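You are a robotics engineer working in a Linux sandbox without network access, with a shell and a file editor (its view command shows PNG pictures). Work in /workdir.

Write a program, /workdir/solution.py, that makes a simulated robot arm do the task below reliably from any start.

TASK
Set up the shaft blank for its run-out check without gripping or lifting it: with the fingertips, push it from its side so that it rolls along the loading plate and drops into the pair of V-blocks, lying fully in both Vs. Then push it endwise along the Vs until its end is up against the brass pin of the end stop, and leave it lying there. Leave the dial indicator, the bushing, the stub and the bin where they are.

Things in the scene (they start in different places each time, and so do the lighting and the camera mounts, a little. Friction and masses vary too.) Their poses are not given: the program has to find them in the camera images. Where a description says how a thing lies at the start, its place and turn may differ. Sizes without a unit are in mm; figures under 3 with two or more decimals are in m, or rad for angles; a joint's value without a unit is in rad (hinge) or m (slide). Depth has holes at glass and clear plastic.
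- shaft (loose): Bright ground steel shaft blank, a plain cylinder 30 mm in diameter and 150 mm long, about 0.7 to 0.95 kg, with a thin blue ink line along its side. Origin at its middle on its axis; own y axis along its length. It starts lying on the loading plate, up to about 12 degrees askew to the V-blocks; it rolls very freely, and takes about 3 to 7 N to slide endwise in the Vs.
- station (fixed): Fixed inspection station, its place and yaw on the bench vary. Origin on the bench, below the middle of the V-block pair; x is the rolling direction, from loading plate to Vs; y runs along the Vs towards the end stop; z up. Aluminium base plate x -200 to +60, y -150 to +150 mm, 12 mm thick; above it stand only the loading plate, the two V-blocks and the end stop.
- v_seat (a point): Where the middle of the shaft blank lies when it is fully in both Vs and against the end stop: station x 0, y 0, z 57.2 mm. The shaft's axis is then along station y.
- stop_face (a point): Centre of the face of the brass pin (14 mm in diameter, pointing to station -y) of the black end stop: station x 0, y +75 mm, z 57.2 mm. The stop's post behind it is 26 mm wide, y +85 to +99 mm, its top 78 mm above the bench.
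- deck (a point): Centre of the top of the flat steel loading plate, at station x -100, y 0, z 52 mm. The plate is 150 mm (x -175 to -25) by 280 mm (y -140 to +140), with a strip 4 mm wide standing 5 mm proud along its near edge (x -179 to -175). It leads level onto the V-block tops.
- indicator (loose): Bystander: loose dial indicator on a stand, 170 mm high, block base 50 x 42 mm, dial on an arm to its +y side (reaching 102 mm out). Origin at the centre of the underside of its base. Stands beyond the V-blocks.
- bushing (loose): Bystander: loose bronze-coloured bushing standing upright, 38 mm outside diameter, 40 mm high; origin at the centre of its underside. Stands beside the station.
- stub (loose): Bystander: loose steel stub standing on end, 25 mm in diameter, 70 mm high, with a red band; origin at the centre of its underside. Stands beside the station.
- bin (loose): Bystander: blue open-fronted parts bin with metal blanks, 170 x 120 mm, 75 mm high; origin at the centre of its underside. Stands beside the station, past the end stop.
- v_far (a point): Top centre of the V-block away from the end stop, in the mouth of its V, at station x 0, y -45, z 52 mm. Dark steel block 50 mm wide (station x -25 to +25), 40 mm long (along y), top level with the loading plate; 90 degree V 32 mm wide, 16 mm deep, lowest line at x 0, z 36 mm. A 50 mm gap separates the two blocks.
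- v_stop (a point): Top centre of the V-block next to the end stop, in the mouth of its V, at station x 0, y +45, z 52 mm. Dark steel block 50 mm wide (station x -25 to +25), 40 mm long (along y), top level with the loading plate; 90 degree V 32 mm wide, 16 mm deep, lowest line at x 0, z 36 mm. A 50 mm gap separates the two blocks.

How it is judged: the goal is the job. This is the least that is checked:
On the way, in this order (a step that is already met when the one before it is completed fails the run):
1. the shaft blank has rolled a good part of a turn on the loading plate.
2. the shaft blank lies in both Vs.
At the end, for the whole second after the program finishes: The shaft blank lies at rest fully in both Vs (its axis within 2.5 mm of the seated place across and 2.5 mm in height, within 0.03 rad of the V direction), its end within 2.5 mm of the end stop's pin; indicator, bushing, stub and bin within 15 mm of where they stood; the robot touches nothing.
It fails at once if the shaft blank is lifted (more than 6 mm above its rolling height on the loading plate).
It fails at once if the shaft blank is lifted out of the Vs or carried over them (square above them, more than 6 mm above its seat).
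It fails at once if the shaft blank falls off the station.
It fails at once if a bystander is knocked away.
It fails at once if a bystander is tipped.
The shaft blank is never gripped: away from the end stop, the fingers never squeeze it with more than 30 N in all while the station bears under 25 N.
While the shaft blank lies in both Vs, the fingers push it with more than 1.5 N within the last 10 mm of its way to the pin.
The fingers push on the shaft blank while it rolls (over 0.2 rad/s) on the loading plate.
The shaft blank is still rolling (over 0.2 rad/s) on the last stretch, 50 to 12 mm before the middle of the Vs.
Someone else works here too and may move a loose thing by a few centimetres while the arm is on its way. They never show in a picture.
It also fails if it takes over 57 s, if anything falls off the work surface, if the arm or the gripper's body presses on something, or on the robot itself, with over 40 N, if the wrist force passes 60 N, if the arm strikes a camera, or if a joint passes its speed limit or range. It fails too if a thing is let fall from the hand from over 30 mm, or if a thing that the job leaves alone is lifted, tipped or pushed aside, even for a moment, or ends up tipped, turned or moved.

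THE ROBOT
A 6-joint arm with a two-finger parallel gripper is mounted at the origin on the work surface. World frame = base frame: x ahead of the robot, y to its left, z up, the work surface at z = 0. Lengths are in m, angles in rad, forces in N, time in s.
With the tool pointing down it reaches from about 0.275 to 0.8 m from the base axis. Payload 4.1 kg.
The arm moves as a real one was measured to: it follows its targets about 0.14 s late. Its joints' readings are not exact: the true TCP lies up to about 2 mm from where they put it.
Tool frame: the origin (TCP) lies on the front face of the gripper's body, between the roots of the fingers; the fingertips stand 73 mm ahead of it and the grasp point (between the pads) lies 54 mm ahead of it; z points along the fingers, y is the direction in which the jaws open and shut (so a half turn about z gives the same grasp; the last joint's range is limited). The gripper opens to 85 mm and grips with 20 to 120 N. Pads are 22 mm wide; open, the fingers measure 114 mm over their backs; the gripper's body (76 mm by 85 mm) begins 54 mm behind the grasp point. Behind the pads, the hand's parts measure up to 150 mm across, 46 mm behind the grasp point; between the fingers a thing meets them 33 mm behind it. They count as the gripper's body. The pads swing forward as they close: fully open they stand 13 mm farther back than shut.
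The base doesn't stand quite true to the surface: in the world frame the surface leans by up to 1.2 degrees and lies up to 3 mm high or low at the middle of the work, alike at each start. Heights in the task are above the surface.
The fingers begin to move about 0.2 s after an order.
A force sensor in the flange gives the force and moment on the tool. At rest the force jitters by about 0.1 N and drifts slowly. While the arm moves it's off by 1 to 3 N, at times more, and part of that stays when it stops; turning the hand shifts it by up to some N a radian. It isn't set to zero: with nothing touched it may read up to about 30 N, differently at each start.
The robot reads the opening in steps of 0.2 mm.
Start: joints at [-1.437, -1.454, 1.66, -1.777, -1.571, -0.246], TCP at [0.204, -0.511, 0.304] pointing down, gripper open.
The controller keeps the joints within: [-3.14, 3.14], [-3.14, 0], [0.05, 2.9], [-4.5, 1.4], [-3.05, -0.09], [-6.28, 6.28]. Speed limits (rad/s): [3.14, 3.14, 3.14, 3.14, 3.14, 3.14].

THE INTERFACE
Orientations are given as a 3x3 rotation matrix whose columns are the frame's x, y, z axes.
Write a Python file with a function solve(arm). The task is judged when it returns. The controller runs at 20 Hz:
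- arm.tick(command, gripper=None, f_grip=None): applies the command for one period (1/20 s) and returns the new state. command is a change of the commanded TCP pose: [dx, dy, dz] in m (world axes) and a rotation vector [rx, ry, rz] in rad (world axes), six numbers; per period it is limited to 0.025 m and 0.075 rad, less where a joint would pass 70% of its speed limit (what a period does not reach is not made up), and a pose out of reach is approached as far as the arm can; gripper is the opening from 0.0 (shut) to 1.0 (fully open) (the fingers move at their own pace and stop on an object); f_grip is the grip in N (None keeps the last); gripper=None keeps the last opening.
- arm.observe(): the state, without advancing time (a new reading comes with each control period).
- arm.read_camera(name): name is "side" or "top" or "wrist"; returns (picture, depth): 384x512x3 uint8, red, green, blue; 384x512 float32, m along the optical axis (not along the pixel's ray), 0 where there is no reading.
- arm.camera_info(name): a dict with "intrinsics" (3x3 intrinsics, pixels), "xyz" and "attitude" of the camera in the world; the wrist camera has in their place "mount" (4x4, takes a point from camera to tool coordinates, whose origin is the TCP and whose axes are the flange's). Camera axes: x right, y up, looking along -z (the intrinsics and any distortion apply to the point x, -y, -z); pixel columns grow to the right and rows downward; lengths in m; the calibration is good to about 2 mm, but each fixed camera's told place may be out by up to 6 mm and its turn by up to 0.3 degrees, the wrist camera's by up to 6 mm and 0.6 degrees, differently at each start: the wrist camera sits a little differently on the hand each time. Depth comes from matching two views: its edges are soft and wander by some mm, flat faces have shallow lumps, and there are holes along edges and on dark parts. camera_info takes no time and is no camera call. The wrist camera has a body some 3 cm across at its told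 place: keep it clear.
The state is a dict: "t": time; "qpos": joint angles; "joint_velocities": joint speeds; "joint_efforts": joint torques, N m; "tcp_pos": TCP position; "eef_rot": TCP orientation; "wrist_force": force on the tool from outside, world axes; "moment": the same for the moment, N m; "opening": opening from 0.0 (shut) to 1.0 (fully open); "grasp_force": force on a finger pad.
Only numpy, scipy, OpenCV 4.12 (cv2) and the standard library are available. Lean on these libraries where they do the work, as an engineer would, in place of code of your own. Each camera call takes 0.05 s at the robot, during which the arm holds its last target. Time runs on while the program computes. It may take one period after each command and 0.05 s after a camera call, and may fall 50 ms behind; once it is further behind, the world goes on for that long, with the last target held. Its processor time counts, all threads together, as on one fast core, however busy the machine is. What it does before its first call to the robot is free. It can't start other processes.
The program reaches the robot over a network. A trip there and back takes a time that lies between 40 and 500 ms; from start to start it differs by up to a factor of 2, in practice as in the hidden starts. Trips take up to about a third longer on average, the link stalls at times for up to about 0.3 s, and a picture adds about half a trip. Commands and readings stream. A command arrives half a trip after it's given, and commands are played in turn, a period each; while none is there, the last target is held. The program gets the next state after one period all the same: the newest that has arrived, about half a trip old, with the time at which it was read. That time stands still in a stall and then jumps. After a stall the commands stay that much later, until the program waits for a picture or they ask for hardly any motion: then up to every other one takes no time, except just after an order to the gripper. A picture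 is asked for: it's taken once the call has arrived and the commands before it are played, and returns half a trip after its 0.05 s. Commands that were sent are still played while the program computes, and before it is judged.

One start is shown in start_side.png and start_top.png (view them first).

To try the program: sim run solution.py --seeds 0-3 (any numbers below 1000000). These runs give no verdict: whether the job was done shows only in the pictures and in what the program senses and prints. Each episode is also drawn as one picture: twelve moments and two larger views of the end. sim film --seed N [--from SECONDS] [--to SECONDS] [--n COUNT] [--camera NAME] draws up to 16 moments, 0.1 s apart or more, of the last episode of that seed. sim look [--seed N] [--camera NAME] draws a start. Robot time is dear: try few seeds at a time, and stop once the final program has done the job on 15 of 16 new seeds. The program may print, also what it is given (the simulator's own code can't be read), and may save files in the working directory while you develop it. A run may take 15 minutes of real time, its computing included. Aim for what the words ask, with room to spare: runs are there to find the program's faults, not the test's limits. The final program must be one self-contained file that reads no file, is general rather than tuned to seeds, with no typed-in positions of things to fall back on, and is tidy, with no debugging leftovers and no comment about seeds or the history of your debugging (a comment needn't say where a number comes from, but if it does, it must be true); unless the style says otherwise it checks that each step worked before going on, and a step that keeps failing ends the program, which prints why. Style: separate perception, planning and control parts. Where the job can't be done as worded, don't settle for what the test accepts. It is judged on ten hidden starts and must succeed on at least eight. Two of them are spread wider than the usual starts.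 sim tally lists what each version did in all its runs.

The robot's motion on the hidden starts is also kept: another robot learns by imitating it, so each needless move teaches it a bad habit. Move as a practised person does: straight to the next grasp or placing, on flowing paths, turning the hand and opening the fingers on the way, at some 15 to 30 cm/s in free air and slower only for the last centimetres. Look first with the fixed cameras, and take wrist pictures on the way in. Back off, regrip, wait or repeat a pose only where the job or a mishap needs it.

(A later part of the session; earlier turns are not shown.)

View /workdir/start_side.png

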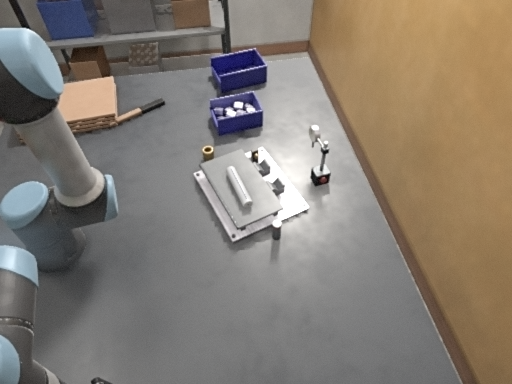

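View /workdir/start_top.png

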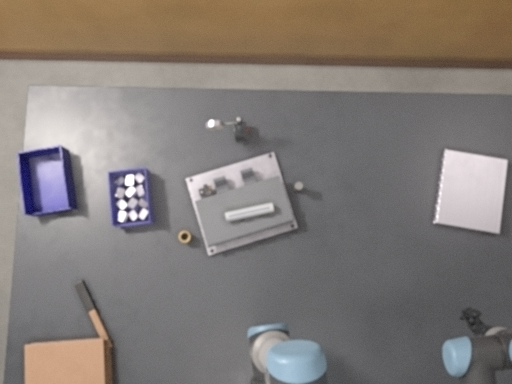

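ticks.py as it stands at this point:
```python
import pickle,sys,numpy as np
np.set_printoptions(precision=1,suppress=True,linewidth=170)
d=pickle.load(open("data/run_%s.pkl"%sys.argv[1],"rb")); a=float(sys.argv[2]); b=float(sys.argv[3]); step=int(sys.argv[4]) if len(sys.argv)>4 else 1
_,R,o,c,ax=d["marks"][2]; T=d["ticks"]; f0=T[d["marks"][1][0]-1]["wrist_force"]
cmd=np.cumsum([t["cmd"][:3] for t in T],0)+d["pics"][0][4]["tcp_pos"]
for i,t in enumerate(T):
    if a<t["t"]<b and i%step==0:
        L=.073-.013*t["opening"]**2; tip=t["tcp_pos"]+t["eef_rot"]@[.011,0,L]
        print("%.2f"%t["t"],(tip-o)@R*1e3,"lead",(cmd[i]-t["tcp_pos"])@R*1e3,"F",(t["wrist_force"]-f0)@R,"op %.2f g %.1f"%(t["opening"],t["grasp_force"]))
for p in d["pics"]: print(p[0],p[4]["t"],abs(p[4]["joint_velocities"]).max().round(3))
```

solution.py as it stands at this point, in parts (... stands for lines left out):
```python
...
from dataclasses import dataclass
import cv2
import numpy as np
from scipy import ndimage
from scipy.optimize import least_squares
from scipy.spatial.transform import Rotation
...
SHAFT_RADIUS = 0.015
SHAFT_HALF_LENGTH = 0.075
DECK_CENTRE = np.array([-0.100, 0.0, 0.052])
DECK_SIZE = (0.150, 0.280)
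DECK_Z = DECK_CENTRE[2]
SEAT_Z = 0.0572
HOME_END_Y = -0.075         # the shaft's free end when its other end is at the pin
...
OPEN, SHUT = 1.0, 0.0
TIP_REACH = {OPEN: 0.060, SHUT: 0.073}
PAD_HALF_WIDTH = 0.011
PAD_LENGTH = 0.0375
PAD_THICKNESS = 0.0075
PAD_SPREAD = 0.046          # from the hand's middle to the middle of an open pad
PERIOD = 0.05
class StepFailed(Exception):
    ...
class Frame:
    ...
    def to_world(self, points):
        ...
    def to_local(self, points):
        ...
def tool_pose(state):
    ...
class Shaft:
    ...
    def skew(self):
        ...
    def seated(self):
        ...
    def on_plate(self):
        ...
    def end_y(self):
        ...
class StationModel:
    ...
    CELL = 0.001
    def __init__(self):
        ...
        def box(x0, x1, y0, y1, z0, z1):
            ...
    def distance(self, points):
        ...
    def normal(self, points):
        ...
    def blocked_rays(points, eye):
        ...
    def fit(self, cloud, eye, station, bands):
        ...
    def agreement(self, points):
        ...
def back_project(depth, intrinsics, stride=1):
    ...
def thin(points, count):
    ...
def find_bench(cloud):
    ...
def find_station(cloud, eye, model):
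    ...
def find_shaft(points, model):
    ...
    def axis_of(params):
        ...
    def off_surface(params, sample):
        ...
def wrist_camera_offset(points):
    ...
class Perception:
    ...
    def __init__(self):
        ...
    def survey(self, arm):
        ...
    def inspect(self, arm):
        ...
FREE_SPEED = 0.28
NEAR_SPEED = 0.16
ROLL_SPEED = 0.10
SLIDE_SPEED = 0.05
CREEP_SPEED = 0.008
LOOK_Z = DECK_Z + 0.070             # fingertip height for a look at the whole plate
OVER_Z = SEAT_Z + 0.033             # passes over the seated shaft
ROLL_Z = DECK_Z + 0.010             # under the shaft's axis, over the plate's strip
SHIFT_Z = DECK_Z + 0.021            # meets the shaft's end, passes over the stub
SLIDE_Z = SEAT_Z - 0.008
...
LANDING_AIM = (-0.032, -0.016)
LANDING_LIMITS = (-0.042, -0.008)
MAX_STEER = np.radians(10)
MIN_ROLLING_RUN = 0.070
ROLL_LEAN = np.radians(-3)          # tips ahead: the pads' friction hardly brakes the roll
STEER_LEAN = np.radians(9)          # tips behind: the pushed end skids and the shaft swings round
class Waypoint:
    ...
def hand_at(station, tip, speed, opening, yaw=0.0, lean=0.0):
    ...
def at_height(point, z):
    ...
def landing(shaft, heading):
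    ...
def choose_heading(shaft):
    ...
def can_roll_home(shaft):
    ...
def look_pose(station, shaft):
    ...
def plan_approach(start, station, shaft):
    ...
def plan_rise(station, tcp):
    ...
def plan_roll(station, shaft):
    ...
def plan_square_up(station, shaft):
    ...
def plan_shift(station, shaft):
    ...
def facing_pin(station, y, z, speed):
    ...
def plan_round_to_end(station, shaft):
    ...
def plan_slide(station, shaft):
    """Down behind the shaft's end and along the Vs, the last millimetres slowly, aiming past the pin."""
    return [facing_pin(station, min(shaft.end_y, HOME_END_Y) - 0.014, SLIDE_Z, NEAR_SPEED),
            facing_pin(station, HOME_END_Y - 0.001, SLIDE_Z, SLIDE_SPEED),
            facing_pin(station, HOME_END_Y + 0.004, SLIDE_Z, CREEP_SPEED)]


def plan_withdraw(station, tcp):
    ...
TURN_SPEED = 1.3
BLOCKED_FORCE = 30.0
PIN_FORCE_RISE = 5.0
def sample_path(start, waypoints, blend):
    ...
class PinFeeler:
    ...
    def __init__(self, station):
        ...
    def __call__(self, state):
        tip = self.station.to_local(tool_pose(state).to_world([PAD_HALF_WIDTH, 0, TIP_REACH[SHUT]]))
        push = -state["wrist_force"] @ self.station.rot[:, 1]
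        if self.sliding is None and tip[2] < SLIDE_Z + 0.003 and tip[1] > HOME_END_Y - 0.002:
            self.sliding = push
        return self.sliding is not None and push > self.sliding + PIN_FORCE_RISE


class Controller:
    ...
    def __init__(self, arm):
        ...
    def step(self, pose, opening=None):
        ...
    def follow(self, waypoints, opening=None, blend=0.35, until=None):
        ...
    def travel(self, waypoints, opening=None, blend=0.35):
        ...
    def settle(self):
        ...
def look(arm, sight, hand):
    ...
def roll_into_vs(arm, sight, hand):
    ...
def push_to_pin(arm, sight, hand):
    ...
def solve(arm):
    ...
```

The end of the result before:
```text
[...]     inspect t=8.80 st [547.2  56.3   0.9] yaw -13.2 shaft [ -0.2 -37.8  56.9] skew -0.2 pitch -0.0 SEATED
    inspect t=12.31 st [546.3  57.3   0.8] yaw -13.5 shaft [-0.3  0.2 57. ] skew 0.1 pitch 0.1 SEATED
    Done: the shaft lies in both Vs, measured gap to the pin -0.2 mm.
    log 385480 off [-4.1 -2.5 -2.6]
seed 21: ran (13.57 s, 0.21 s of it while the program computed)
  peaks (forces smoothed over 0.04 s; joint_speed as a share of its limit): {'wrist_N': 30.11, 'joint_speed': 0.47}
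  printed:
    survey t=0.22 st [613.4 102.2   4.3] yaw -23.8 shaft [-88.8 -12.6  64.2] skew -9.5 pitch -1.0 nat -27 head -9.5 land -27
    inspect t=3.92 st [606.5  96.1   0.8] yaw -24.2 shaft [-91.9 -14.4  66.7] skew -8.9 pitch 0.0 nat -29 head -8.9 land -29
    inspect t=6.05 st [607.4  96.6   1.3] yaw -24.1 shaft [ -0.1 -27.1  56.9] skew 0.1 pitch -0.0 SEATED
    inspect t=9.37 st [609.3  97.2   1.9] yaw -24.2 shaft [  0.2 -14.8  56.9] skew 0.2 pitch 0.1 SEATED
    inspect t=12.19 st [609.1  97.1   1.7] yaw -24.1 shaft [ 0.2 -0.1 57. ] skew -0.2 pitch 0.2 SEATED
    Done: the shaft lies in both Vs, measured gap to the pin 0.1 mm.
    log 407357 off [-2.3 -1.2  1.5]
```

```bash
cd /workdir; python3 - <<'E'
s=open("solution.py").read()
s=s.replace('''        if self.sliding is None and tip[2] < SLIDE_Z + 0.003 and tip[1] > HOME_END_Y - 0.002:
''','''        if self.sliding is None and np.allclose(tip, [0, HOME_END_Y, SLIDE_Z], atol=0.002):
''')
s=s.replace("facing_pin(station, HOME_END_Y - 0.001, SLIDE_Z, SLIDE_SPEED)","facing_pin(station, HOME_END_Y - 0.002, SLIDE_Z, SLIDE_SPEED)").replace("HOME_END_Y + 0.004, SLIDE_Z, CREEP","HOME_END_Y + 0.0035, SLIDE_Z, CREEP")
open("solution.py","w").write(s)
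E
python3 ticks.py 409930 10.6 12 ; cat solution.py devtail.py > dev.py; sim run dev.py --seeds 30-37 | grep -v -E "drawn|^1 run"
```

```text
10.65 [  0.5 -90.1  49.4] lead [ 0.  10.1 -0. ] F [  3.6 -12.3   1.7] op 0.00 g 6.1
10.69 [  0.5 -88.8  49.3] lead [-0.  10.9  0. ] F [  1.8 -12.3   4.4] op -0.00 g 6.1
10.75 [  0.5 -86.2  49.4] lead [-0.  10.2  0. ] F [  0.7 -11.9   4.1] op -0.00 g 6.1
10.80 [  0.5 -83.8  49.4] lead [-0.   9.1  0. ] F [  0.1 -11.7   4. ] op -0.00 g 6.2
10.84 [  0.5 -81.8  49.4] lead [-0.   7.9  0. ] F [  0.5 -11.4   4.1] op -0.00 g 6.0
10.88 [  0.4 -80.   49.4] lead [0.  6.6 0. ] F [ -0.2 -11.6   4.7] op -0.00 g 6.1
10.88 [  0.4 -80.   49.4] lead [0. 7. 0.] F [ -0.2 -11.6   4.7] op -0.00 g 6.1
11.00 [  0.4 -76.4  49.4] lead [0.  3.7 0. ] F [ -0.3 -11.7   4.4] op -0.00 g 6.1
11.04 [  0.4 -75.6  49.4] lead [0.  3.4 0. ] F [ -0.4 -11.3   4.5] op -0.00 g 6.2
11.09 [  0.4 -75.   49.4] lead [ 0.   3.2 -0. ] F [ -0.5 -11.9   5. ] op -0.00 g 6.3
11.15 [  0.4 -74.5  49.4] lead [0. 3. 0.] F [ -0.  -12.    4.5] op -0.00 g 6.3
11.20 [  0.4 -74.   49.4] lead [0. 3. 0.] F [  0.  -12.2   4.6] op -0.00 g 6.3
11.24 [  0.4 -73.7  49.4] lead [0.  3.1 0. ] F [ -0.3 -13.9   5.1] op -0.00 g 7.4
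11.29 [  0.4 -73.6  49.4] lead [0.  3.3 0. ] F [ -1.5 -17.6   6.4] op -0.00 g 9.1
11.35 [  0.4 -73.5  49.4] lead [-0.   3.1  0. ] F [ -2.7 -21.3   7.6] op -0.00 g 10.9
11.39 [  0.5 -73.5  49.4] lead [-0.   2.2  0.1] F [ -3.2 -24.    8.1] op -0.00 g 12.2
11.44 [  0.5 -73.4  49.4] lead [-0.1 -0.4  0.5] F [ -4.2 -26.9   9.3] op -0.00 g 13.7
11.49 [  0.5 -73.4  49.4] lead [-0.1 -4.3  1.7] F [ -5.  -28.7   9.6] op -0.00 g 14.5
11.55 [  0.5 -73.5  49.4] lead [-0.1 -7.6  4.9] F [ -4.2 -26.3   7.9] op -0.00 g 13.3
11.60 [  0.5 -73.8  49.5] lead [-0.1 -9.1 10.7] F [ -0.1 -15.6   1.7] op -0.00 g 8.1
11.62 [  0.4 -74.   49.6] lead [-0.1 -9.6 18.2] F [ 3.3 -6.5 -3.9] op -0.00 g 3.5
11.62 [  0.4 -74.   49.6] lead [ -0.1 -10.2  26.2] F [ 3.3 -6.5 -3.9] op -0.00 g 3.5
11.75 [  0.3 -78.4  53.8] lead [ 0.  -6.1 30. ] F [ 5.   0.9 -2. ] op 0.00 g 0.0
11.80 [  0.3 -80.5  58.2] lead [ 0.  -4.6 33.5] F [ 4.9  0.8 -1.6] op 0.00 g 0.0
11.85 [  0.4 -82.   64.2] lead [-0.  -3.7 35.4] F [ 5.7  1.5 -2. ] op 0.00 g 0.0
11.90 [  0.4 -83.   71.2] lead [-0.1 -3.1 35.3] F [ 5.9  0.6 -1.6] op 0.00 g 0.0
11.95 [  0.5 -83.8  78.7] lead [-0.2 -2.6 31.9] F [ 6.7 -0.1 -0.6] op 0.00 g 0.0
top 0.1167 0.001
wrist 3.9667 0.01
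wrist 6.2167 0.034
wrist 9.6 0.005
wrist 12.4167 0.007
seed 30: ran (10.86 s, 0.14 s of it while the program computed)
  peaks (forces smoothed over 0.04 s; joint_speed as a share of its limit): {'wrist_N': 21.63, 'joint_speed': 0.44}
  printed:
    survey t=0.30 st [519.3 -67.   -2.5] yaw 5.7 shaft [-85.2 -21.9  66.5] skew -7.6 pitch -1.1 nat -33 head -6.7 land -32
    inspect t=3.07 st [525.3 -65.4   0.3] yaw 4.5 shaft [-85.1 -18.   66.8] skew -8.8 pitch 0.0 nat -31 head -8.8 land -31
    inspect t=5.24 st [524.4 -64.4  -0.1] yaw 4.7 shaft [ -0.2 -29.7  57. ] skew 0.0 pitch 0.1 SEATED
    inspect t=9.51 st [524.  -64.5   0.3] yaw 4.3 shaft [-0.4  1.  57. ] skew 0.3 pitch 0.0 SEATED
    Done: the shaft lies in both Vs, measured gap to the pin -1.0 mm.
    log 388981 off [ 3.4 -1.4 -2.1]
seed 31: ran (11.3 s, 0.24 s of it while the program computed)
  peaks (forces smoothed over 0.04 s; joint_speed as a share of its limit): {'wrist_N': 15.9, 'joint_speed': 0.44}
  printed:
    survey t=0.24 st [674.3 -91.2   5.9] yaw -1.1 shaft [-91.7 -38.5  63.7] skew -10.1 pitch -0.7 nat -55 head -0.1 land -39
    inspect t=3.17 st [667.6 -94.7  -2.6] yaw -2.6 shaft [-89.8 -40.9  66.8] skew -7.4 pitch -0.0 nat -53 head 2.6 land -37
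    inspect t=5.24 st [668.3 -92.8  -2. ] yaw -2.8 shaft [ -0.2 -37.9  56.9] skew 0.1 pitch 0.1 SEATED
    inspect t=9.92 st [669.7 -92.   -1.4] yaw -2.7 shaft [ 0. -0. 57.] skew 0.2 pitch 0.0 SEATED
    Done: the shaft lies in both Vs, measured gap to the pin 0.0 mm.
    log 387376 off [-3.3 -5.2  0.8]
seed 32: ran (10.92 s, 0.18 s of it while the program computed)
  peaks (forces smoothed over 0.04 s; joint_speed as a share of its limit): {'wrist_N': 20.47, 'joint_speed': 0.45}
  printed:
    survey t=0.23 st [690.9 -48.4   6.2] yaw -10.6 shaft [-90.7 -19.2  66.2] skew 2.8 pitch -0.3 nat -15 head 2.0 land -16
    inspect t=3.42 st [694.  -58.9  -2. ] yaw -11.3 shaft [-89.2 -15.2  66.7] skew 3.8 pitch 0.1 nat -9 head -0.5 land -16
    inspect t=5.42 st [694.5 -57.6  -1.5] yaw -11.3 shaft [ -0.1 -16.5  56.9] skew -0.1 pitch 0.1 SEATED
    inspect t=9.60 st [695.7 -57.9  -1. ] yaw -11.6 shaft [ 0.   0.1 57. ] skew 0.1 pitch 0.0 SEATED
    Done: the shaft lies in both Vs, measured gap to the pin -0.1 mm.
    log 401162 off [-1.  -0.4  3.2]
seed 33: ran (10.92 s, 0.25 s of it while the program computed)
  peaks (forces smoothed over 0.04 s; joint_speed as a share of its limit): {'wrist_N': 21.46, 'joint_speed': 0.46}
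  printed:
    survey t=0.26 st [572.  -49.4   3.8] yaw -14.1 shaft [-93.8 -33.4  65.4] skew 2.9 pitch 0.2 nat -29 head 2.9 land -29
    inspect t=3.11 st [574.8 -49.5  -0.6] yaw -15.4 shaft [-93.4 -31.3  66.7] skew 1.1 pitch 0.0 nat -30 head 1.1 land -30
    inspect t=5.26 st [575.4 -47.4  -0.2] yaw -15.3 shaft [ -0.  -29.9  56.9] skew -0.0 pitch 0.0 SEATED
    inspect t=9.55 st [576.7 -47.    0.3] yaw -15.7 shaft [-0.6 -0.2 56.9] skew 0.3 pitch 0.0 SEATED
    Done: the shaft lies in both Vs, measured gap to the pin 0.2 mm.
    log 406288 off [-5.5 -1.4 -1.1]
seed 34: ran (11.34 s, 0.21 s of it while the program computed)
  peaks (forces smoothed over 0.04 s; joint_speed as a share of its limit): {'wrist_N': 18.74, 'joint_speed': 0.44}
  printed:
    survey t=0.31 st [629.8  -4.7  -4.9] yaw 9.4 shaft [-100.2  -18.3   63.2] skew 7.1 pitch -0.5 nat -6 head 1.3 land -16
    inspect t=3.40 st [629.3   0.2  -0.5] yaw 8.1 shaft [-98.2 -19.7  66.7] skew 9.1 pitch -0.0 nat -4 head 2.2 land -16
    inspect t=5.87 st [628.7   1.4   0. ] yaw 8.0 shaft [ -0.  -15.1  56.9] skew -0.1 pitch -0.0 SEATED
    inspect t=9.99 st [630.7   2.4   0.2] yaw 7.8 shaft [-0.2  0.4 57. ] skew 0.0 pitch 0.1 SEATED
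    Done: the shaft lies in both Vs, measured gap to the pin -0.4 mm.
    log 386357 off [3.4 1.4 1. ]
seed 35: ran (11.09 s, 0.23 s of it while the program computed)
  peaks (forces smoothed over 0.04 s; joint_speed as a share of its limit): {'wrist_N': 18.86, 'joint_speed': 0.44}
  printed:
    survey t=0.24 st [534.3  99.3   2.3] yaw 25.9 shaft [-116.8  -42.3   63.8] skew 9.3 pitch 0.2 nat -23 head 9.3 land -23
    inspect t=3.26 st [535.1  99.3   1. ] yaw 25.1 shaft [-115.8  -42.1   66.7] skew 9.5 pitch 0.0 nat -23 head 9.5 land -23
    inspect t=5.75 st [534.6 100.    1.7] yaw 25.0 shaft [ -0.1 -22.2  56.9] skew -0.1 pitch -0.0 SEATED
    inspect t=9.71 st [534.7  99.4   1.8] yaw 24.9 shaft [-0.1  0.1 56.9] skew 0.0 pitch -0.0 SEATED
    Done: the shaft lies in both Vs, measured gap to the pin -0.1 mm.
    log 402385 off [ 3.6 -2.4 -3.6]
seed 36: ran (10.48 s, 0.23 s of it while the program computed)
  peaks (forces smoothed over 0.04 s; joint_speed as a share of its limit): {'wrist_N': 22.43, 'joint_speed': 0.45}
  printed:
    survey t=0.23 st [526.8 -61.    3. ] yaw -5.6 shaft [-89.2 -28.   65. ] skew 10.4 pitch 0.8 nat -12 head 7.7 land -16
    inspect t=2.98 st [531.8 -56.4   0. ] yaw -6.3 shaft [-89.3 -27.5  66.9] skew 8.7 pitch -0.0 nat -14 head 7.3 land -16
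    inspect t=5.02 st [531.3 -55.7  -0.1] yaw -6.4 shaft [ -0.3 -17.   57.1] skew -0.0 pitch -0.0 SEATED
    inspect t=9.15 st [531.2 -55.1   0.4] yaw -6.5 shaft [-0.3  0.5 57. ] skew 0.1 pitch 0.0 SEATED
    Done: the shaft lies in both Vs, measured gap to the pin -0.5 mm.
    log 404679 off [-0.4 -3.5 -2.9]
seed 37: ran (11.07 s, 0.13 s of it while the program computed)
  peaks (forces smoothed over 0.04 s; joint_speed as a share of its limit): {'wrist_N': 18.44, 'joint_speed': 0.44}
  printed:
    survey t=0.20 st [696.6 -41.6  -1.2] yaw 11.7 shaft [-107.4  -28.1   64.1] skew -10.2 pitch 2.0 nat -47 head -2.1 land -32
    inspect t=3.24 st [694.6 -42.1  -1. ] yaw 10.9 shaft [-105.6  -29.5   66.9] skew -9.9 pitch -0.0 nat -48 head -1.4 land -32
    inspect t=5.39 st [694.3 -40.8  -1.1] yaw 10.8 shaft [ -0.1 -32.8  57. ] skew 0.0 pitch 0.0 SEATED
    inspect t=9.72 st [694.8 -39.5  -0.3] yaw 10.5 shaft [-0.2  0.2 57.1] skew 0.2 pitch 0.1 SEATED
    Done: the shaft lies in both Vs, measured gap to the pin -0.2 mm.
    log 384627 off [ 1.8  0.5 -3.7]
8 run
```

```bash
cd /workdir; python3 ticks.py 387376 3.6 9.4 2; sim film --seed 31 --from 3.7 --to 5.2 --n 16 --camera wrist
cat > ink.py <<'E'
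import pickle,glob
from solution import *
for f in sorted(glob.glob("data/run_*.pkl")):
    d=pickle.load(open(f,"rb")); out=[]
    for p,m in zip(d["pics"][1:3],d["marks"][1:3]):
        n,im,dep,i,s=p; im=im.astype(int); blue=(im[...,2]-im[...,0]>35)
        M=i["mount"]; P=back_project(dep*blue,i["intrinsics"]); P=tool_pose(s).to_world(Frame(M[:3,:3],M[:3,3]).to_world(P)+d["off"])
        q=Frame(m[1],m[2]).to_local(P)-m[3]; ax=m[4]; fw=np.cross(ax,[0,0,1]); k=(abs(np.hypot(q@fw,q[:,2])-.015)<.002)&(abs(q@ax)<.07)
        out.append(np.median(np.arctan2(q[k]@fw,q[k,2])) if k.sum()>30 else np.nan)
    x0=-d["marks"][1][3][0]; sk=np.degrees(np.arctan2(-d["marks"][1][4][0],d["marks"][1][4][1]))
    T=d["ticks"][d["marks"][1][0]:d["marks"][2][0]]; F=np.array([t["wrist_force"] for t in T]); F=np.linalg.norm(F-F[0],axis=1).max()
    print(f,"run %.0f mm skew %.1f"%(x0*1e3,sk),"rolled %.0f mm"%(((out[1]-out[0]-np.pi)%(2*np.pi)+np.pi)*15),"peak %.1f N"%F)
E
python3 ink.py
```

```text
3.62 [-129.   -47.1  113.7] lead [ -0.9 -11.  -30.4] F [-0.7 -0.3  0.8] op 1.00 g 0.0
3.73 [-132.   -52.3   99.8] lead [  0.8  -8.4 -28.8] F [1.9 0.1 1.5] op 1.00 g 0.0
3.82 [-134.4  -56.9   86.7] lead [  5.1  -4.  -23.5] F [-0.2 -0.5  0.6] op 1.00 g 0.0
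3.92 [-134.7  -60.    73.5] lead [ 12.3  -0.6 -12.3] F [-0.3  0.5 -0.3] op 1.00 g 0.0
4.02 [-131.7  -60.7   66.1] lead [18.8  0.6 -4.9] F [0.1 0.2 0.4] op 1.00 g 0.0
4.12 [-124.6  -60.6   62.5] lead [21.6  1.  -1.3] F [-0.2  0.5  0.2] op 1.00 g 0.0
4.22 [-115.5  -60.4   61.6] lead [22.4  1.2 -0.4] F [-7.4 -2.4  5.2] op 1.00 g 3.4
4.33 [-105.   -60.2   61.6] lead [21.8  1.4 -0.5] F [-5.8 -1.2  5. ] op 1.00 g 3.2
4.42 [-94.5 -59.7  61.5] lead [21.8  1.4 -0.9] F [-5.8 -1.8  6.4] op 1.00 g 3.4
4.53 [-82.7 -59.1  61.4] lead [21.7  1.4 -1.1] F [-5.2 -1.   5.8] op 1.00 g 3.3
4.62 [-69.9 -58.4  61.1] lead [21.8  1.4 -0.9] F [-5.4 -0.3  4.6] op 1.00 g 2.7
4.72 [-56.6 -57.6  60.9] lead [21.6  1.5 -0.4] F [ 0.1  1.2 -0.8] op 1.00 g 0.0
4.83 [-44.2 -56.9  61. ] lead [19.6  1.5 -0.1] F [-1.8  0.   0.1] op 1.00 g 0.4
4.92 [-33.3 -56.4  61.2] lead [12.1  1.   0. ] F [-0.7  1.9  0.4] op 1.00 g 0.2
5.02 [-25.9 -56.   61.4] lead [ 5.2  0.5 -0.1] F [-0.4  1.5 -0.7] op 1.00 g 0.0
5.29 [-20.6 -55.7  61.4] lead [0.1 0.  0.1] F [-0.7  0.1  0.3] op 1.00 g 0.0
5.38 [-20.5 -55.7  61.4] lead [ 0.  -0.1  2.5] F [-0.5  0.   0.3] op 1.00 g 0.0
5.49 [-20.6 -55.6  61.8] lead [ 0.1 -0.7 12.1] F [0.  0.2 0.4] op 1.00 g 0.0
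5.58 [-20.8 -55.6  62.2] lead [ 0.2 -1.6 24.2] F [-0.8  0.7 -0.4] op 0.90 g 0.0
5.69 [-21.5 -55.6  67.9] lead [ 1.2 -4.4 25.9] F [ 0.  -0.1 -1. ] op 0.72 g 0.0
5.79 [-22.1 -56.4  77.9] lead [  3.7 -10.4  16.3] F [0.9 1.1 1.1] op 0.54 g 0.0
5.88 [-21.7 -58.7  85.5] lead [  6.2 -16.5   6.7] F [-1.6  0.1  0.8] op 0.38 g 0.0
5.99 [-19.8 -64.7  89.1] lead [  7.1 -18.6   1.5] F [-2.3 -0.4  1.1] op 0.18 g 0.0
6.08 [-17.4 -71.3  89.9] lead [  7.9 -20.2   0.3] F [-0.7  1.1 -0.9] op 0.02 g 0.0
6.19 [-14.5 -79.4  90.2] lead [  7.9 -20.1   0.1] F [-0.9 -1.5 -0.7] op 0.00 g 0.0
6.29 [-11.7 -87.5  90.2] lead [  8.  -20.3  -0. ] F [-1.1 -2.2 -1.1] op 0.00 g 0.0
6.39 [ -9.  -95.7  90.2] lead [  8.  -20.3  -0. ] F [-1.  -0.2 -0.6] op 0.00 g 0.0
6.48 [  -6.6 -103.5   90.2] lead [  8.2 -20.4  -1.2] F [-1.8 -0.6 -0.7] op 0.00 g 0.0
6.59 [  -4.  -112.7   90.1] lead [  6.6 -15.1  -8.8] F [-3.1 -1.7  0. ] op 0.00 g 0.0
6.69 [  -1.7 -120.5   88.4] lead [  4.4  -7.3 -21.5] F [-1.7 -1.7 -0.1] op 0.00 g 0.0
6.78 [  -0.5 -125.    82.2] lead [  2.9  -1.2 -27.9] F [-1.5 -3.2  0.2] op 0.00 g 0.0
6.89 [  -0.  -126.6   69. ] lead [  1.5   4.2 -19.5] F [-1.1 -3.3  0.3] op 0.00 g 0.0
6.99 [  -0.1 -125.6   57.5] lead [ 0.7  8.2 -8.3] F [-2.6 -3.4 -1.1] op 0.00 g 0.0
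7.09 [  -0.2 -122.5   51.4] lead [ 0.3 10.1 -2.2] F [-1.1 -3.3 -0.6] op 0.00 g 0.0
7.19 [  -0.  -118.1   49.7] lead [ 0.1 10.7 -0.5] F [-0.8 -2.8  0.5] op 0.00 g 0.0
7.28 [  -0.  -113.7   49.3] lead [ 0.  11.2 -0.1] F [-0.9 -3.9  0.7] op 0.00 g 0.0
7.38 [  -0.1 -109.6   49.4] lead [ 0.1 12.1 -0.2] F [ -2.  -10.8   0.6] op 0.00 g 3.9
7.49 [  -0.1 -104.5   49.4] lead [ 0.1 11.9 -0.2] F [ -3.4 -10.9   1. ] op 0.00 g 4.2
7.58 [  -0.2 -100.    49.4] lead [ 0.2 12.4 -0.2] F [ -2.9 -12.4   0.9] op 0.00 g 4.4
7.69 [ -0.2 -94.6  49.4] lead [ 0.2 12.  -0.2] F [ -4.4 -13.3   2.3] op 0.00 g 4.7
7.79 [ -0.2 -89.7  49.4] lead [ 0.2 11.2 -0.3] F [ -4.3 -13.1   1.7] op 0.00 g 4.7
7.89 [ -0.2 -84.8  49.5] lead [ 0.2  8.3 -0.3] F [ -3.9 -12.8   2.4] op 0.00 g 4.7
7.99 [ -0.2 -80.8  49.5] lead [ 0.2  5.2 -0.3] F [ -4.5 -12.5   3.4] op 0.00 g 4.8
8.08 [ -0.2 -78.6  49.5] lead [ 0.2  3.7 -0.3] F [ -4.9 -13.1   2.5] op 0.00 g 4.8
8.19 [ -0.2 -77.2  49.5] lead [ 0.2  3.1 -0.3] F [ -5.  -13.6   2.7] op 0.00 g 4.9
8.28 [ -0.2 -76.3  49.5] lead [ 0.2  3.1 -0.3] F [ -5.  -13.2   2.4] op 0.00 g 4.9
8.39 [ -0.2 -75.5  49.5] lead [ 0.2  3.  -0.3] F [ -4.9 -13.2   2.1] op 0.00 g 4.8
8.47 [ -0.2 -74.8  49.5] lead [ 0.2  2.9 -0.3] F [ -5.2 -13.6   2.7] op 0.00 g 4.9
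8.59 [ -0.2 -73.9  49.5] lead [ 0.2  2.2 -0.3] F [ -5.  -15.5   2.5] op 0.00 g 6.0
8.69 [ -0.2 -73.8  49.5] lead [ 0.2  2.  -0.3] F [ -4.6 -18.4   1.4] op 0.00 g 7.4
8.79 [ -0.2 -73.8  49.5] lead [ 0.2 -1.3  0.2] F [ -4.2 -19.3   1.2] op 0.00 g 7.9
8.89 [ -0.3 -74.   49.5] lead [ 0.3 -8.3  4.6] F [ -4.1 -14.9   0.8] op 0.00 g 5.8
8.89 [ -0.3 -74.   49.5] lead [  0.3 -10.8  18.1] F [ -4.1 -14.9   0.8] op 0.00 g 5.8
8.89 [ -0.3 -74.   49.5] lead [  0.3 -11.9  34.1] F [ -4.1 -14.9   0.8] op 0.00 g 5.8
9.19 [  0.  -81.5  53.8] lead [-0.  -5.1 45.7] F [-1.1 -2.8 -0.3] op 0.00 g 0.0
9.29 [ -0.2 -82.5  56.2] lead [ 0.2 -4.9 54.3] F [-0.5 -3.  -1.5] op 0.00 g 0.0
9.38 [ -0.2 -84.   65.5] lead [ 0.1 -3.5 46.5] F [-1.6 -3.8  0.2] op 0.00 g 0.0
top 0.1083 0.001
wrist 3.1167 0.004
wrist 5.2417 0.012
wrist 9.9167 0.008
picture: /workdir/pics/part_2_31.png
data/run_384627.pkl run 106 mm skew -9.9 rolled 104 mm peak 12.0 N
data/run_385480.pkl run 117 mm skew -10.5 rolled nan mm peak 8.1 N
data/run_385994.pkl run 88 mm skew 9.5 rolled nan mm peak 12.0 N
data/run_386357.pkl run 98 mm skew 9.1 rolled 98 mm peak 7.2 N
data/run_387376.pkl run 90 mm skew -7.4 rolled 92 mm peak 9.1 N
data/run_388981.pkl run 85 mm skew -8.8 rolled 88 mm peak 8.6 N
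data/run_401162.pkl run 89 mm skew 3.8 rolled 90 mm peak 20.2 N
data/run_402385.pkl run 116 mm skew 9.5 rolled nan mm peak 18.4 N
data/run_404679.pkl run 89 mm skew 8.7 rolled 89 mm peak 10.4 N
data/run_406288.pkl run 93 mm skew 1.1 rolled 99 mm peak 10.0 N
data/run_407357.pkl run 92 mm skew -8.9 rolled 95 mm peak 10.3 N
data/run_408014.pkl run 102 mm skew 10.9 rolled 102 mm peak 10.1 N
data/run_409930.pkl run 117 mm skew -11.3 rolled nan mm peak 15.9 N
```

View /workdir/pics/part_2_31.png

```bash
cd /workdir; python3 ticks.py 401162 4.0 5.4; python3 ticks.py 402385 4.0 5.6
```

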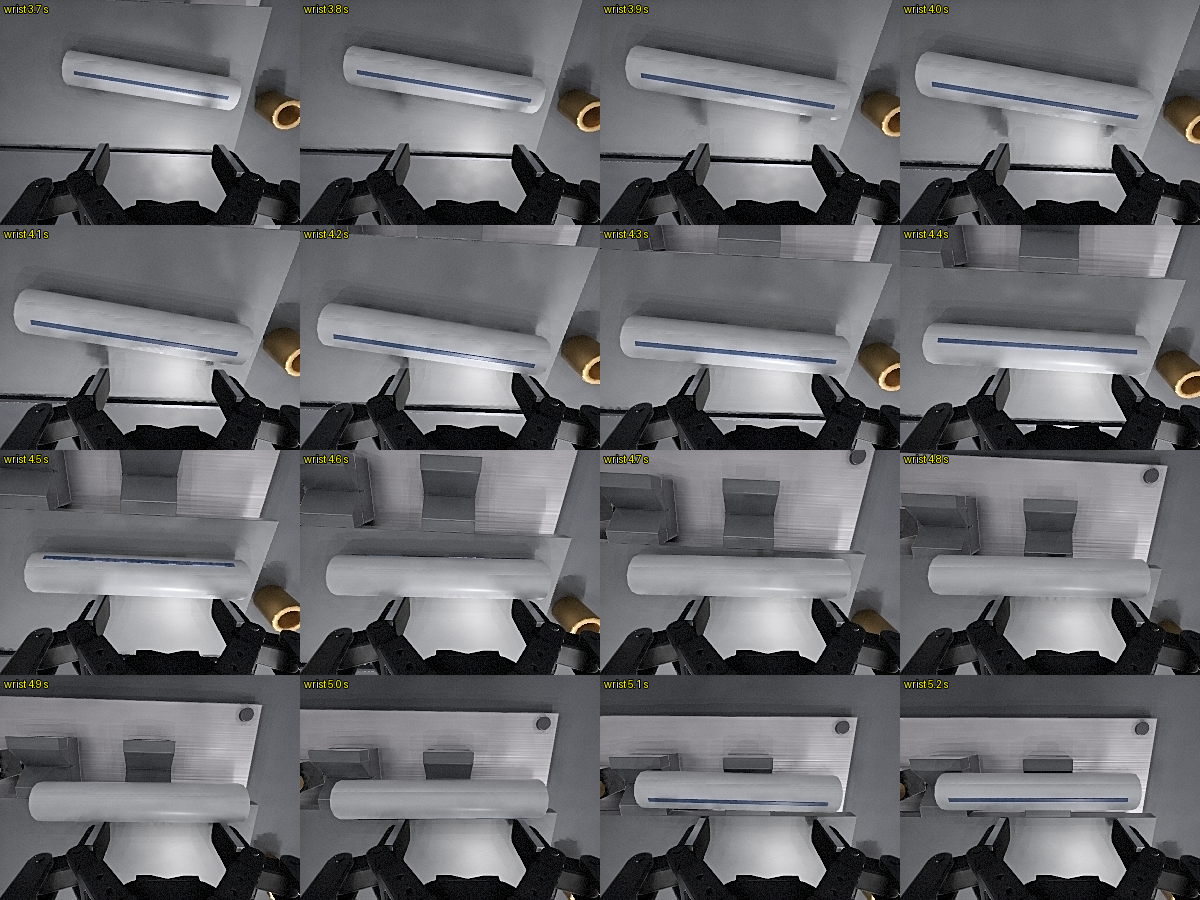

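```text
4.02 [-131.7   -5.1   91.9] lead [  6.    2.7 -24.8] F [-0.3  0.4  0.6] op 1.00 g 0.0
4.06 [-131.1   -4.2   86. ] lead [  7.2   1.9 -22.2] F [0.9 0.1 0.4] op 1.00 g 0.0
4.12 [-130.1   -3.3   78.4] lead [  9.2   0.9 -16.4] F [ 0.7 -0.4  0.7] op 1.00 g 0.0
4.17 [-128.8   -2.9   72.9] lead [ 12.2   0.4 -11.4] F [ 0.3  0.2 -0.4] op 1.00 g 0.0
4.21 [-127.4   -2.6   69.1] lead [15.5  0.2 -7.7] F [-0.1  0.  -0.2] op 1.00 g 0.0
4.27 [-124.3   -2.5   65.4] lead [17.3 -0.  -3.9] F [-0.5 -0.9 -0.7] op 1.00 g 0.0
4.32 [-120.7   -2.4   63.5] lead [18.6 -0.1 -2.1] F [ 0.2 -0.  -0.3] op 1.00 g 0.0
4.37 [-116.4   -2.5   62.5] lead [19.4 -0.1 -1.1] F [ 0.2 -1.3  0. ] op 1.00 g 0.0
4.42 [-111.8   -2.5   62. ] lead [19.7 -0.2 -0.7] F [ 0.6 -0.3  0.5] op 1.00 g 0.0
4.47 [-107.2   -2.4   61.7] lead [20.1 -0.3 -0.5] F [-5.7  0.9  5.8] op 1.00 g 3.5
4.52 [-102.1   -2.4   61.7] lead [20.2 -0.4 -0.7] F [-7.   1.   6.2] op 1.00 g 3.9
4.56 [-97.6  -2.4  61.7] lead [21.  -0.4 -0.8] F [-7.6  1.2  5.5] op 1.00 g 4.1
4.62 [-91.4  -2.6  61.7] lead [20.5 -0.3 -1. ] F [-15.2   0.3  13.5] op 1.00 g 8.2
4.67 [-85.2  -2.7  61.7] lead [20.2 -0.3 -1.1] F [-2.1  0.6  1.9] op 1.00 g 1.0
4.71 [-79.9  -2.8  61.5] lead [20.8 -0.2 -0.9] F [ 0.7  0.1 -0.7] op 1.00 g 0.0
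4.77 [-72.8  -2.8  61.2] lead [20.  -0.2 -0.7] F [ 0.5 -0.1  0. ] op 1.00 g 0.4
4.82 [-66.8  -2.9  61.2] lead [20.1 -0.2 -0.6] F [-3.3 -0.2  4.2] op 1.00 g 2.0
4.87 [-60.6  -2.9  61.2] lead [20.1 -0.2 -0.6] F [-0.8 -0.   2.1] op 1.00 g 0.7
4.92 [-54.4  -3.   61.2] lead [20.1 -0.3 -0.4] F [-1.  -0.3  1.3] op 1.00 g 0.7
4.97 [-48.4  -3.   61.2] lead [19.8 -0.3 -0.3] F [-1.2 -0.2 -0.4] op 1.00 g 0.6
5.02 [-42.7  -3.1  61.2] lead [18.4 -0.3 -0.1] F [-1.6 -0.4  0.9] op 1.00 g 0.5
5.07 [-37.2  -3.2  61.3] lead [15.5 -0.2 -0. ] F [-1.3 -0.7  1. ] op 1.00 g 0.4
5.12 [-32.1  -3.2  61.4] lead [11.4 -0.2 -0. ] F [-1.3 -0.1  0.5] op 1.00 g 0.1
5.17 [-27.8  -3.3  61.4] lead [ 7.4 -0.1 -0. ] F [-0.  -0.1 -0.3] op 1.00 g 0.0
5.22 [-24.6  -3.3  61.5] lead [ 4.3 -0.  -0.1] F [ 0.1 -0.2 -0.2] op 1.00 g 0.0
5.27 [-22.6  -3.3  61.4] lead [ 2.3 -0.   0. ] F [ 0.1 -0.2  0. ] op 1.00 g 0.0
top 0.1167 0.001
wrist 3.3583 0.006
wrist 5.425 0.012
wrist 9.6 0.01
4.01 [-152.1  -48.4   82.9] lead [ 17.5   2.1 -21.8] F [1.1 0.1 0.2] op 1.00 g 0.0
4.06 [-151.1  -48.6   76.7] lead [ 21.7   3.2 -15.5] F [-0.1  0.5  0. ] op 1.00 g 0.0
4.11 [-149.7  -48.6   71.5] lead [ 25.4   4.  -10.3] F [ 0.1  0.4 -1.2] op 1.00 g 0.0
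4.16 [-147.6  -48.4   67.5] lead [28.3  4.7 -6.3] F [-1.4  0.7 -0.5] op 1.00 g 0.0
4.21 [-144.8  -47.9   64.7] lead [30.4  5.1 -3.5] F [-1.2 -0.   0.7] op 1.00 g 0.0
4.26 [-141.   -47.4   63.1] lead [31.7  5.3 -1.8] F [-1.2  0.6 -0.5] op 1.00 g 0.0
4.32 [-136.   -46.6   62.1] lead [31.6  5.4 -0.8] F [-1.5  0.2 -0.8] op 1.00 g 0.0
4.36 [-132.1  -46.    61.8] lead [32.7  5.6 -0.5] F [-1.3  0.2  0.2] op 1.00 g 0.0
4.40 [-128.5  -45.5   61.5] lead [33.9  5.9 -0.3] F [-15.7  -3.5   9.5] op 1.00 g 6.4
4.46 [-122.7  -44.6   61.5] lead [33.1  5.8 -0.2] F [-0.9 -0.5  0.7] op 1.00 g 0.0
4.51 [-117.6  -43.6   61.4] lead [33.   5.7 -0.1] F [-1.2 -1.1  0.1] op 1.00 g 0.0
4.57 [-111.9  -42.6   61.4] lead [32.1  5.6 -0.1] F [-0.8  0.8 -0.1] op 1.00 g 0.4
4.60 [-108.7  -42.1   61.4] lead [33.9  5.9 -0.1] F [-4.8 -0.8  1.2] op 1.00 g 1.5
4.66 [-102.9  -41.1   61.4] lead [33.   5.8 -0.1] F [-2.1 -0.   1. ] op 1.00 g 0.5
4.71 [-98.  -40.2  61.4] lead [33.   5.7 -0.1] F [-1.8 -0.3  0.5] op 1.00 g 0.7
4.76 [-93.1 -39.4  61.4] lead [33.   5.7 -0.1] F [-2.7 -0.8  0.6] op 1.00 g 0.7
4.81 [-88.1 -38.6  61.4] lead [33.   5.8 -0.1] F [-2.8 -0.8  1.3] op 1.00 g 0.7
4.86 [-83.2 -37.8  61.4] lead [33.   5.8 -0.1] F [-2.7  0.4  1.1] op 1.00 g 0.7
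4.91 [-78.3 -36.9  61.4] lead [33.   5.8 -0.1] F [-1.7  0.6  1.8] op 1.00 g 0.7
4.96 [-73.3 -36.1  61.4] lead [33.   6.1 -0.1] F [-2.2 -0.3  1.4] op 1.00 g 0.7
5.02 [-67.6 -35.1  61.4] lead [32.   6.3 -0.1] F [-1.5 -1.1  0.2] op 1.00 g 0.7
5.06 [-63.5 -34.4  61.4] lead [32.7  6.9 -0.1] F [-2.1 -0.9  0.6] op 1.00 g 0.7
5.11 [-58.5 -33.6  61.4] lead [32.3  7.3 -0.1] F [-1.8 -0.5  1.2] op 1.00 g 0.7
5.16 [-53.6 -32.7  61.4] lead [30.9  7.4 -0.1] F [-2.5  0.1  1.9] op 1.00 g 0.9
5.21 [-48.7 -31.9  61.3] lead [28.  7. -0.] F [-2.5  0.1  2.3] op 1.00 g 1.0
5.26 [-43.8 -31.1  61.4] lead [23.8  6.2 -0.1] F [-2.1  0.5  1.7] op 1.00 g 1.0
5.31 [-38.9 -30.2  61.3] lead [19.   5.1 -0. ] F [-2.3 -0.2 -0.1] op 1.00 g 0.7
5.37 [-33.3 -29.3  61.4] lead [13.5  3.7 -0.1] F [-1.7 -0.2 -0.5] op 1.00 g 0.2
5.40 [-30.3 -28.7  61.4] lead [10.5  2.9 -0.1] F [-0.7 -1.  -0.4] op 1.00 g 0.0
5.45 [-26.4 -28.1  61.4] lead [ 6.7  1.9 -0. ] F [ 0.2 -0.5  0.1] op 1.00 g 0.0
5.51 [-23.2 -27.5  61.4] lead [ 3.5  1.  -0. ] F [-0.7 -0.8 -0.2] op 1.00 g 0.0
5.56 [-21.6 -27.1  61.4] lead [ 1.8  0.5 -0. ] F [-0.8 -0.6  0. ] op 1.00 g 0.0
top 0.1167 0.0
wrist 3.2083 0.009
wrist 5.75 0.019
wrist 9.7083 0.012
```

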